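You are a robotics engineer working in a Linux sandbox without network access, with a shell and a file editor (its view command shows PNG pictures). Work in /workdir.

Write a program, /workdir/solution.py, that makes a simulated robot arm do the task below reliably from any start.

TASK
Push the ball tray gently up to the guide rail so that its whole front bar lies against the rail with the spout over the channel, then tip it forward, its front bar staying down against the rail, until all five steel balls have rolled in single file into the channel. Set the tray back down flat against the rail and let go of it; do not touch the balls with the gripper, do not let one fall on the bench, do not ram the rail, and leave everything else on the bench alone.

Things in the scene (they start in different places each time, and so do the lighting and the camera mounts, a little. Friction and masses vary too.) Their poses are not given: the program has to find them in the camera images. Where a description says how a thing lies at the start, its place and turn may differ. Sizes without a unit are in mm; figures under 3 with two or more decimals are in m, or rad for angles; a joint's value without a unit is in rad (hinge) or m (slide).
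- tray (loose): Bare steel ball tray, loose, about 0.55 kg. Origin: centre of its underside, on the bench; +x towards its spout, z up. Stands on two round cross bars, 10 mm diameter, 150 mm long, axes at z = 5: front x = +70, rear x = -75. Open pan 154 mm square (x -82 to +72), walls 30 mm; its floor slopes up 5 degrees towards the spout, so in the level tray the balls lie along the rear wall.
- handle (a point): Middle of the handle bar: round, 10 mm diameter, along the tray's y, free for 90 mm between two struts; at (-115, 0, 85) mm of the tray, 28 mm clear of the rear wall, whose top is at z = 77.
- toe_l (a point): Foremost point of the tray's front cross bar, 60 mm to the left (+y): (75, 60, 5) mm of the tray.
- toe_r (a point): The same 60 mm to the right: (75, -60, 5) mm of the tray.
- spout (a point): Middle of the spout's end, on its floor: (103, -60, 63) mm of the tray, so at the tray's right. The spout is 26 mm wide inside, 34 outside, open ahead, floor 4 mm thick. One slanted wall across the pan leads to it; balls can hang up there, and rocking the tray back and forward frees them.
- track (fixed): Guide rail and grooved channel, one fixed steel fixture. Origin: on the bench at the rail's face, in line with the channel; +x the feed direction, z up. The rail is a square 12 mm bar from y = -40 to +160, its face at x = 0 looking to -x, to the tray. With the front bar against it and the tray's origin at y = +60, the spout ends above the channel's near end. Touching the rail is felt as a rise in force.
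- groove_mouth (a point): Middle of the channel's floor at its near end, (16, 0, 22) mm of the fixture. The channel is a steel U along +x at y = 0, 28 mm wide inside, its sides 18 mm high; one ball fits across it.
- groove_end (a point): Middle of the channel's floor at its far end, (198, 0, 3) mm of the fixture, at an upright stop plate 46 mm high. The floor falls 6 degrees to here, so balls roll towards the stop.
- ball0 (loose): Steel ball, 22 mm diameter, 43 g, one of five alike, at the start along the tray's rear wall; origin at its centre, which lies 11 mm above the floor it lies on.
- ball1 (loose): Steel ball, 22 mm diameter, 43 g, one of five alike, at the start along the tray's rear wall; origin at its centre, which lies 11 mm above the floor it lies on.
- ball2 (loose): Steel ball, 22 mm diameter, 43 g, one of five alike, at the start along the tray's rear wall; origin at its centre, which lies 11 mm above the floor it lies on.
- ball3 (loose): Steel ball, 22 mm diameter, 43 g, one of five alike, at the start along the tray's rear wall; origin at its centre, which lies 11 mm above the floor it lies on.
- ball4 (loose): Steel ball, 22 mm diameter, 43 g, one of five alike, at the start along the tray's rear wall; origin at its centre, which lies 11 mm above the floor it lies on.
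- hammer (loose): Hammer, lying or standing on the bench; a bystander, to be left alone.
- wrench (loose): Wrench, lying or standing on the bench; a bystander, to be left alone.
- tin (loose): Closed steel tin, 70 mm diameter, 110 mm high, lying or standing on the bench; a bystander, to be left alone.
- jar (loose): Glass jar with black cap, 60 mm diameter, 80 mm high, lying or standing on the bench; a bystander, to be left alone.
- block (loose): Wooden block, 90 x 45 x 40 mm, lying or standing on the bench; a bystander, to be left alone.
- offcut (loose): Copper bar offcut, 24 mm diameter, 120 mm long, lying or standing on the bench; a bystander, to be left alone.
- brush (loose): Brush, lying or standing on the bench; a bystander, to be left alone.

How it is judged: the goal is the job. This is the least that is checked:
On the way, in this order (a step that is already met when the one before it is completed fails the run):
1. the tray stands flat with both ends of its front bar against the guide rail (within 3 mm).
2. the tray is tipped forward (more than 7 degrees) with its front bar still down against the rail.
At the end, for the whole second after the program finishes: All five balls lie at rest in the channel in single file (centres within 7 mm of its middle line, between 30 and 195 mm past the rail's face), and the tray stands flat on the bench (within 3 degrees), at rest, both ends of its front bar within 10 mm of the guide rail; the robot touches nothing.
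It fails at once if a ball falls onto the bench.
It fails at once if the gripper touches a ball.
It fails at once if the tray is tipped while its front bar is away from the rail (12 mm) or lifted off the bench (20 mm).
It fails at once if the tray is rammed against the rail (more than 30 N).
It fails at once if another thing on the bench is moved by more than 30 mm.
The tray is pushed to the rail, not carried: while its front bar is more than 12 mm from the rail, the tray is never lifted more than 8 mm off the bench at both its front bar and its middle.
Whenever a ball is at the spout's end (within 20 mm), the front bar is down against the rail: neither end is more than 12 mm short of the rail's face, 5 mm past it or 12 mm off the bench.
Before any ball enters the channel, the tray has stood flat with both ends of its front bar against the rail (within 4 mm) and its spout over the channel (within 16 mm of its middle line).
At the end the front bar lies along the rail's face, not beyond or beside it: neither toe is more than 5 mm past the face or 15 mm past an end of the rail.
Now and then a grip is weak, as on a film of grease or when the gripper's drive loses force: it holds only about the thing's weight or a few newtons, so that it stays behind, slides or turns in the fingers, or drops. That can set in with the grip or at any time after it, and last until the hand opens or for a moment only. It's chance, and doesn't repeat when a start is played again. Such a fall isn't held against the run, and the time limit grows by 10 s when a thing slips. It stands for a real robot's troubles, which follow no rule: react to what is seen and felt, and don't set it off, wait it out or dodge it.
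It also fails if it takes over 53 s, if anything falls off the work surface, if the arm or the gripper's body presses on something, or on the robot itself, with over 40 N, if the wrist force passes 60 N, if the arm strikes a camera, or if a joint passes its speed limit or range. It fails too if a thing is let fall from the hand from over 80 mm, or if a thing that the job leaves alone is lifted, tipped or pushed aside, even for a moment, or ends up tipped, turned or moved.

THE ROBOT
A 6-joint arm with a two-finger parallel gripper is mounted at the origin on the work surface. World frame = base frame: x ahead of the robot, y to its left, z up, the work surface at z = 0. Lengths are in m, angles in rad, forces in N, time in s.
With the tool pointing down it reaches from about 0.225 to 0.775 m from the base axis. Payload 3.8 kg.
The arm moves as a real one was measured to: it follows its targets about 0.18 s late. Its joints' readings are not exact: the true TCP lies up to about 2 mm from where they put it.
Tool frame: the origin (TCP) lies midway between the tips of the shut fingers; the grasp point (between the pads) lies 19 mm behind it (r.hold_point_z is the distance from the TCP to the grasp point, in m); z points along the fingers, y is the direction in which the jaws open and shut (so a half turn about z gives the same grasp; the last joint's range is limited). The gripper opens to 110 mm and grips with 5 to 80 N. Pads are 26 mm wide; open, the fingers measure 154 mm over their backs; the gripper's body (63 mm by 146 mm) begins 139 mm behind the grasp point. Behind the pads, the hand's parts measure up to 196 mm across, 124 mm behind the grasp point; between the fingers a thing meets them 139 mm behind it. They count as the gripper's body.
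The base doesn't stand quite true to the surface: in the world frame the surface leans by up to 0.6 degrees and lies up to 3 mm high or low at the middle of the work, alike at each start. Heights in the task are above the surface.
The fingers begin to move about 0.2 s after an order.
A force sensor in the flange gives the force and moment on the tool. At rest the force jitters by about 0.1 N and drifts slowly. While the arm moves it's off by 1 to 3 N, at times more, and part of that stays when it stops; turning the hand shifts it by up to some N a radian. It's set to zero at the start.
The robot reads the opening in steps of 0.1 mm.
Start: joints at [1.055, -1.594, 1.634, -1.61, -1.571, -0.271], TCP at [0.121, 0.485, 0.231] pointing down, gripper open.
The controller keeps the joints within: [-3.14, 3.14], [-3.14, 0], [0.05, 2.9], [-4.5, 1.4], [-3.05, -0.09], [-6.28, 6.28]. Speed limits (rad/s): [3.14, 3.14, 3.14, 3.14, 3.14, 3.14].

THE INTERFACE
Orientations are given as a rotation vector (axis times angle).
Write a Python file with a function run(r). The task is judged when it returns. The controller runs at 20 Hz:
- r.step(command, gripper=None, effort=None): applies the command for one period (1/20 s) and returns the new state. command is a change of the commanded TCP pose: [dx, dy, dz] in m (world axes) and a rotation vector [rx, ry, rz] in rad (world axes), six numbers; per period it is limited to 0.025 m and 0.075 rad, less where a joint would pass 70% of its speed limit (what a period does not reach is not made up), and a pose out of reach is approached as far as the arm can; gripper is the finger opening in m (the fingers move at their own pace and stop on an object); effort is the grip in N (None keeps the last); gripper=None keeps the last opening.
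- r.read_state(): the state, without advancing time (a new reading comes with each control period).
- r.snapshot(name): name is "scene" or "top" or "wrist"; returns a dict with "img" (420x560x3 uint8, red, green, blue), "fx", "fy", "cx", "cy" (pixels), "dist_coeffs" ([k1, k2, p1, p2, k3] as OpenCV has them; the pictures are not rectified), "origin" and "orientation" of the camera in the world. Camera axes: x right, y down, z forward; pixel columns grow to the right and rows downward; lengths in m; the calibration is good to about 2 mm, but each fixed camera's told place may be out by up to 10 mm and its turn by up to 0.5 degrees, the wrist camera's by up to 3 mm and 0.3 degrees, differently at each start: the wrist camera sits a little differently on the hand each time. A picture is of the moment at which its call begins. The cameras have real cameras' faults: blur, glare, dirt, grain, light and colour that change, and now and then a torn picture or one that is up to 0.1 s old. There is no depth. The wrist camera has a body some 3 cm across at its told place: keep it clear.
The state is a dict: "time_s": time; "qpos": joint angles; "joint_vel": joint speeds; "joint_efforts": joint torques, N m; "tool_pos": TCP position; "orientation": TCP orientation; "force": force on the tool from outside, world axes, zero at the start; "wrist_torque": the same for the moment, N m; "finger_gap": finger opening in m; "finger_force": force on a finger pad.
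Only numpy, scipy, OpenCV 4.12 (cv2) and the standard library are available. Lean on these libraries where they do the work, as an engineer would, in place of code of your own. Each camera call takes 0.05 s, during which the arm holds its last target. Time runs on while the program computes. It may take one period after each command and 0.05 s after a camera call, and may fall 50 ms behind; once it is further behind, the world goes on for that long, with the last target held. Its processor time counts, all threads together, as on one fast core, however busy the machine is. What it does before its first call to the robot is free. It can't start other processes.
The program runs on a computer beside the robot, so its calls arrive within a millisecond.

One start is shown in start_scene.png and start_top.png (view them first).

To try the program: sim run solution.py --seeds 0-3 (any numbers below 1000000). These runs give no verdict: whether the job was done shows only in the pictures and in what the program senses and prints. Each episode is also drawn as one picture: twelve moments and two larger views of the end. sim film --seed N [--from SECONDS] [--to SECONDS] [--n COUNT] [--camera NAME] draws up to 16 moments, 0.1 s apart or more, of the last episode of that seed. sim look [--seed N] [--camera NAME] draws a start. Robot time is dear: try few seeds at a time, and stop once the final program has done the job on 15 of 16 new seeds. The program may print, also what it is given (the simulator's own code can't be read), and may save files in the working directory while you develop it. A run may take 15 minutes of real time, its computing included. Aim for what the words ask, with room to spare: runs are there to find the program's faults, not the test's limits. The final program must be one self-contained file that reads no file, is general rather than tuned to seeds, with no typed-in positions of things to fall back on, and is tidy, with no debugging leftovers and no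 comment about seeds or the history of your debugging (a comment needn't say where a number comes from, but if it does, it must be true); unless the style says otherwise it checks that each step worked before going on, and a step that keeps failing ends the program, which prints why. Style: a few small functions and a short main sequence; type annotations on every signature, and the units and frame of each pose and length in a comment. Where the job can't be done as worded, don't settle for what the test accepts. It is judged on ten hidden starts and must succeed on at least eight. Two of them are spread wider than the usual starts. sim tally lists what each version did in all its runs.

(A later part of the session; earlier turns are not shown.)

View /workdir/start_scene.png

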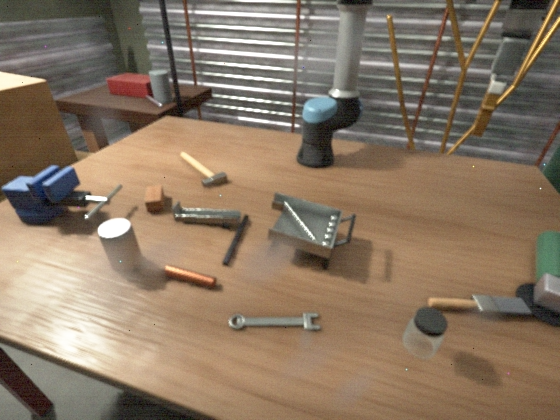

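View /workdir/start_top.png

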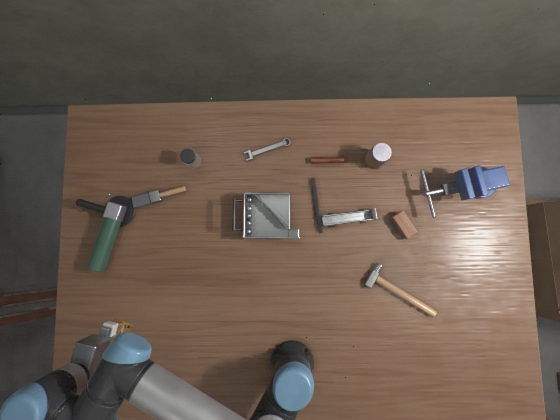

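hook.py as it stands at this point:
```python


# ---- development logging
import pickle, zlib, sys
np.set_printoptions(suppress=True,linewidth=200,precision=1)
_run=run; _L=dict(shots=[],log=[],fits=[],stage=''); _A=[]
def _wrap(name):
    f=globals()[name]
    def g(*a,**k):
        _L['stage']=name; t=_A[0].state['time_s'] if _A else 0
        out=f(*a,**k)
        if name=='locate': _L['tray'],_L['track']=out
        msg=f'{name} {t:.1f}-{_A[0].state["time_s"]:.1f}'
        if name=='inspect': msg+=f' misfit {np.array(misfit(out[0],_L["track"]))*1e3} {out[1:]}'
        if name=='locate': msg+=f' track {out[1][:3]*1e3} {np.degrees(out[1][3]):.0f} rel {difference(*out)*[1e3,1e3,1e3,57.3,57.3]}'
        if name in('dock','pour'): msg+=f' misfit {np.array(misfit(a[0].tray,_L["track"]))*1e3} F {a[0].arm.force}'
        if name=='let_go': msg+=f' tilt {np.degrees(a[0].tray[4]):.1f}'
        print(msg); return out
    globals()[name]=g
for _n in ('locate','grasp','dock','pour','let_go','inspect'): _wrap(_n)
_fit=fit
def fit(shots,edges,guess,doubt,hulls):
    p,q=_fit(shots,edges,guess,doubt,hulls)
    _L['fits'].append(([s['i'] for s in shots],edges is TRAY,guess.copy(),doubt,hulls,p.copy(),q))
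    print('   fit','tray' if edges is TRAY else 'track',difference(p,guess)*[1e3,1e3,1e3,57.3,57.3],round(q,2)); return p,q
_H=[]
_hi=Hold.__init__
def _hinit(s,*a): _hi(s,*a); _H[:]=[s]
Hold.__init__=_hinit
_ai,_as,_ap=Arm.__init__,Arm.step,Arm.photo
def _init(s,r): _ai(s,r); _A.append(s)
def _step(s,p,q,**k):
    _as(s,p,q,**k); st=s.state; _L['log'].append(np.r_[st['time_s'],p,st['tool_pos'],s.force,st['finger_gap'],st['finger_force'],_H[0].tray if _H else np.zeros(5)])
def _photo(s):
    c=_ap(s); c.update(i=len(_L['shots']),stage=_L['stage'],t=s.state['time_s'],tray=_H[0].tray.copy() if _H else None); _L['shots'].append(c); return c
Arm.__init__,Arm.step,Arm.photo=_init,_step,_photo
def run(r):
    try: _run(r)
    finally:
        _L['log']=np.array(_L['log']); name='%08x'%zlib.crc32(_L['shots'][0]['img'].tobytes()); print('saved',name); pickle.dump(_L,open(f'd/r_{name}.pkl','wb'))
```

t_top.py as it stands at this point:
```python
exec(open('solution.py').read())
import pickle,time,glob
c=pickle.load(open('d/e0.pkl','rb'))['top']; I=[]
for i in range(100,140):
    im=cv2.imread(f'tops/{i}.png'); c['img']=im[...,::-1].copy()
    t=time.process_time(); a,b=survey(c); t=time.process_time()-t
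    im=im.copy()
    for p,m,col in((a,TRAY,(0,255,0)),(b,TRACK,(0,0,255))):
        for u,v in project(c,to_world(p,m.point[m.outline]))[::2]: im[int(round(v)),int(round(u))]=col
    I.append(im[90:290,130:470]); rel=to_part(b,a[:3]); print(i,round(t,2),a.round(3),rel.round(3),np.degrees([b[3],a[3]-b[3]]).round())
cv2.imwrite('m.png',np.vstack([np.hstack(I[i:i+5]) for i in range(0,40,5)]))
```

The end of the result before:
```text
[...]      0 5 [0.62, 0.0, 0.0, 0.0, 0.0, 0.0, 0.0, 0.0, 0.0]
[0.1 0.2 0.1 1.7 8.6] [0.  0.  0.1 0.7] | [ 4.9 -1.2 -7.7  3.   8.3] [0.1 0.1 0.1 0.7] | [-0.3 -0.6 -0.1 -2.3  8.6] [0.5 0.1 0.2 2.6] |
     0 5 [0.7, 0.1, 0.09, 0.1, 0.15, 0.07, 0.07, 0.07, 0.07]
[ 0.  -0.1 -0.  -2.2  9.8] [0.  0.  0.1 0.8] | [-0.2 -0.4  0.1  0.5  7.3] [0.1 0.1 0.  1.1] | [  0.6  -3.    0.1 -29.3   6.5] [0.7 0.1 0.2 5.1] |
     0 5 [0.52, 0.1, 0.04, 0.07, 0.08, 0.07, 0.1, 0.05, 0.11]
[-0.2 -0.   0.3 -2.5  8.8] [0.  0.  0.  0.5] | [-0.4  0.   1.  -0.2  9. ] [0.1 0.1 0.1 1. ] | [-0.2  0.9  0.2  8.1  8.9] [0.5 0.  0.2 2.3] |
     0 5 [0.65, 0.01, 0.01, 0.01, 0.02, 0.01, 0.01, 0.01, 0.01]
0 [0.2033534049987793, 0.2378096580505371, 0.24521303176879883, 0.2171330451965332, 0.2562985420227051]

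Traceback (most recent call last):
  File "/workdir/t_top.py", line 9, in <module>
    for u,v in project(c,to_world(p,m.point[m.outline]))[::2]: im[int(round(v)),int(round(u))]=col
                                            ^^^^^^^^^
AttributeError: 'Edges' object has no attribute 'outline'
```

```bash
cd /workdir; sed -i "s/m.point\[m.outline\]/m.point/" t_top.py; OMP_NUM_THREADS=1 python3 t_top.py | tr -d '[]' | awk '{print $1,$2,$8,$9,$11,$12}' | column -c 160
python3 - <<'E'
s=open('hook.py').read()
s=s.replace("{a[0].arm.force}","{a[0].arm.force()}").replace("s.force,","s.force(),")
s=s.replace("_H=[]\n","""_H=[]
_gl=glint
def glint(s,p):
    g=_gl(s,p); _L.setdefault('gl',[]).append((_L['stage'][0],round(g,2))); return g
""").replace("print('saved',name)","print('glints',*[f'{a}{b}' for a,b in _L.get('gl',[])]); print('saved',name)")
s=s.replace("    print('   fit'","    if q<.62 or abs(difference(p,guess)[1])>.003 and doubt is IN_HAND: print('   fit'").replace("round(q,2)); return p,q","round(q,2))\n    return p,q")
open('hook.py','w').write(s)
E
cat solution.py hook.py > dev.py; sim run dev.py --seeds 200-207 2>&1 | tee run2.txt
```

```text
seed 200: ran (23.92 s, 0.23 s of it while the program computed)
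  peaks (forces smoothed over 0.04 s; joint_speed as a share of its limit): {'wrist_N': 14.22, 'joint_speed': 0.69}
  printed:
    locate 0.0-4.6 track [453.3 -45.   -3.3] -88 rel [-175.1   50.5    0.3   -1.2    0. ]
    grasp 4.6-7.6
    dock 7.6-13.2 misfit [-1.8  0.   0.1] F [-1.1 13.4  2.4]
    pour 13.2-17.1 misfit [-0.8  0.   0.1] F [0.6 5.9 1.3]
    let_go 17.1-21.2 tilt -0.9
    inspect 21.2-22.6 misfit [0.5 0.2 1.6] (5,)
    Done: five balls lie in the channel and the tray stands at the rail.
    glints p0.06 i0.27 i0.31 i0.31 i0.28 i0.38
    saved ff82b850
seed 201: ran (23.21 s, 0.36 s of it while the program computed)
  peaks (forces smoothed over 0.04 s; joint_speed as a share of its limit): {'wrist_N': 13.85, 'joint_speed': 0.67}
  printed:
    locate 0.0-4.8 track [ 493.5 -128.6   -4.5] -87 rel [-137.3   62.     1.4    0.4   -0. ]
    grasp 4.8-7.9
    dock 7.9-12.5 misfit [-1.8  0.5  1.1] F [-2.9 12.8  3.3]
    pour 12.5-16.4 misfit [-0.8  0.5  1.2] F [-0.5  5.9  0.1]
    let_go 16.4-20.5 tilt -0.7
    inspect 20.5-21.9 misfit [-0.2  1.2  0.8] (5,)
    Done: five balls lie in the channel and the tray stands at the rail.
    glints p0.06 i0.59 i0.91 i0.76 i0.65 i0.87
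    saved 0593e492
seed 202: ran (23.54 s, 0.29 s of it while the program computed)
  peaks (forces smoothed over 0.04 s; joint_speed as a share of its limit): {'wrist_N': 12.58, 'joint_speed': 0.69}
  printed:
    locate 0.0-4.4 track [439.4  15.3  -3.1] -91 rel [-162.    45.3    1.    -4.7   -0. ]
    grasp 4.4-7.5
    dock 7.5-12.8 misfit [-2.6  0.4  1. ] F [ 0.2 10.6  0.2]
    pour 12.8-16.7 misfit [-2.5  0.4  1.1] F [0.3 5.7 1.2]
    let_go 16.7-20.8 tilt -0.9
    inspect 20.8-22.2 misfit [0.1 0.7 0.4] (5,)
    Done: five balls lie in the channel and the tray stands at the rail.
    glints p0.01 i0.21 i0.81 i0.85 i0.8 i0.77
    saved d519c502
seed 203: ran (24.77 s, 0.68 s of it while the program computed)
  peaks (forces smoothed over 0.04 s; joint_speed as a share of its limit): {'wrist_N': 12.92, 'joint_speed': 0.65}
  printed:
    locate 0.0-5.1 track [ 473.7 -117.7   -5.4] -103 rel [-155.5   55.4    0.2  -11.3   -0. ]
    grasp 5.1-8.2
    dock 8.2-14.1 misfit [-2.6  0.   0. ] F [ 6.3 11.4  2. ]
    pour 14.1-18.0 misfit [-1.3  0.   0. ] F [2.6 5.  1. ]
    let_go 18.0-22.1 tilt -0.6
    inspect 22.1-23.4 misfit [-0.2  0.7  0.1] (5,)
    Done: five balls lie in the channel and the tray stands at the rail.
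    glints p0.03 i0.18 i0.74 i0.71 i0.65 i0.65
    saved 8f0bebae
seed 204: ran (25.31 s, 0.66 s of it while the program computed)
  peaks (forces smoothed over 0.04 s; joint_speed as a share of its limit): {'wrist_N': 11.15, 'joint_speed': 0.66}
  printed:
    locate 0.0-5.2 track [ 463.  -108.1   -3.7] -98 rel [-174.6   39.5    1.5   -5.4    0. ]
    grasp 5.2-8.3
    dock 8.3-14.6 misfit [-0.8  0.   0.4] F [ 3.5 10.4  0.3]
    pour 14.6-18.5 misfit [-0.5  0.   0.4] F [0.2 5.6 1.1]
    let_go 18.5-22.6 tilt -0.9
    inspect 22.6-24.0 misfit [-0.9  0.7  0.8] (5,)
    Done: five balls lie in the channel and the tray stands at the rail.
    glints p0.06 i0.52 i0.86 i0.91 i0.91 i0.85
    saved 8741a397
seed 205: ran (23.98 s, 0.53 s of it while the program computed)
  peaks (forces smoothed over 0.04 s; joint_speed as a share of its limit): {'wrist_N': 11.64, 'joint_speed': 0.68}
  printed:
    locate 0.0-4.6 track [455.2 -25.8  -0.9] -95 rel [-138.4   28.6    1.3    0.8   -0. ]
    grasp 4.6-7.8
    dock 7.8-13.2 misfit [-1.6  0.1  0.5] F [ 3.4 10.   1. ]
    pour 13.2-17.1 misfit [-2.   0.1  0.5] F [1.  4.9 2.3]
    let_go 17.1-21.3 tilt -0.9
    inspect 21.3-22.6 misfit [-0.1  0.6  2.2] (5,)
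    Done: five balls lie in the channel and the tray stands at the rail.
    glints p0.02 i0.38 i0.72 i0.74 i0.52 i0.75
    saved dea6c413
seed 206: ran (24.34 s, 0.64 s of it while the program computed)
  peaks (forces smoothed over 0.04 s; joint_speed as a share of its limit): {'wrist_N': 12.18, 'joint_speed': 0.64}
  printed:
    locate 0.0-5.2 track [ 537.2 -134.5   -3.9] -92 rel [-141.5   36.1    1.3   -4.9   -0. ]
    grasp 5.2-8.3
    dock 8.3-13.0 misfit [-1.4  0.3  0.4] F [ 0.4 11.   0.6]
    pour 13.0-17.4 misfit [-0.8  0.3  0.5] F [-0.1  6.   0.8]
    let_go 17.4-21.6 tilt -0.9
    inspect 21.6-23.0 misfit [-0.6  0.8  0.2] (5,)
    Done: five balls lie in the channel and the tray stands at the rail.
    glints p0.18 p0.03 i0.47 i0.94 i0.99 i0.87 i0.84
    saved b2f61377
seed 207: ran (38.75 s, 0.3 s of it while the program computed)
  peaks (forces smoothed over 0.04 s; joint_speed as a share of its limit): {'wrist_N': 11.49, 'joint_speed': 0.65}
  printed:
    locate 0.0-4.5 track [535.8  -6.   -2.8] -88 rel [-130.5   57.9    0.7   -5.1   -0. ]
    grasp 4.5-7.6
    dock 7.6-13.3 misfit [-1.5  0.8  2.1] F [ 2.8 10.4  0.1]
    Balls hang up in the tray: rocking it.
    Balls hang up in the tray: rocking it.
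    pour 13.3-31.5 misfit [-2.8  0.8  2.2] F [0.4 6.1 3.5]
    let_go 31.5-36.0 tilt -1.0
    inspect 36.0-37.4 misfit [-0.6  0.2  2.5] (5,)
    Done: five balls lie in the channel and the tray stands at the rail.
    glints p0.14 p0.13 p0.15 p0.14 p0.14 p0.16 p0.14 p0.13 i0.69 i0.6 i0.69 i0.65 i0.64
    saved 0cc2ce02
seed 200 drawn, picture: /workdir/pics/film_16_200.png
seed 201 drawn, picture: /workdir/pics/film_16_201.png
seed 202 drawn, picture: /workdir/pics/film_16_202.png
seed 203 drawn, picture: /workdir/pics/film_16_203.png
seed 204 drawn, picture: /workdir/pics/film_16_204.png
seed 205 drawn, picture: /workdir/pics/film_16_205.png
seed 206 drawn, picture: /workdir/pics/film_16_206.png
seed 207 drawn, picture: /workdir/pics/film_16_207.png
8 run
bash: column: command not found
```

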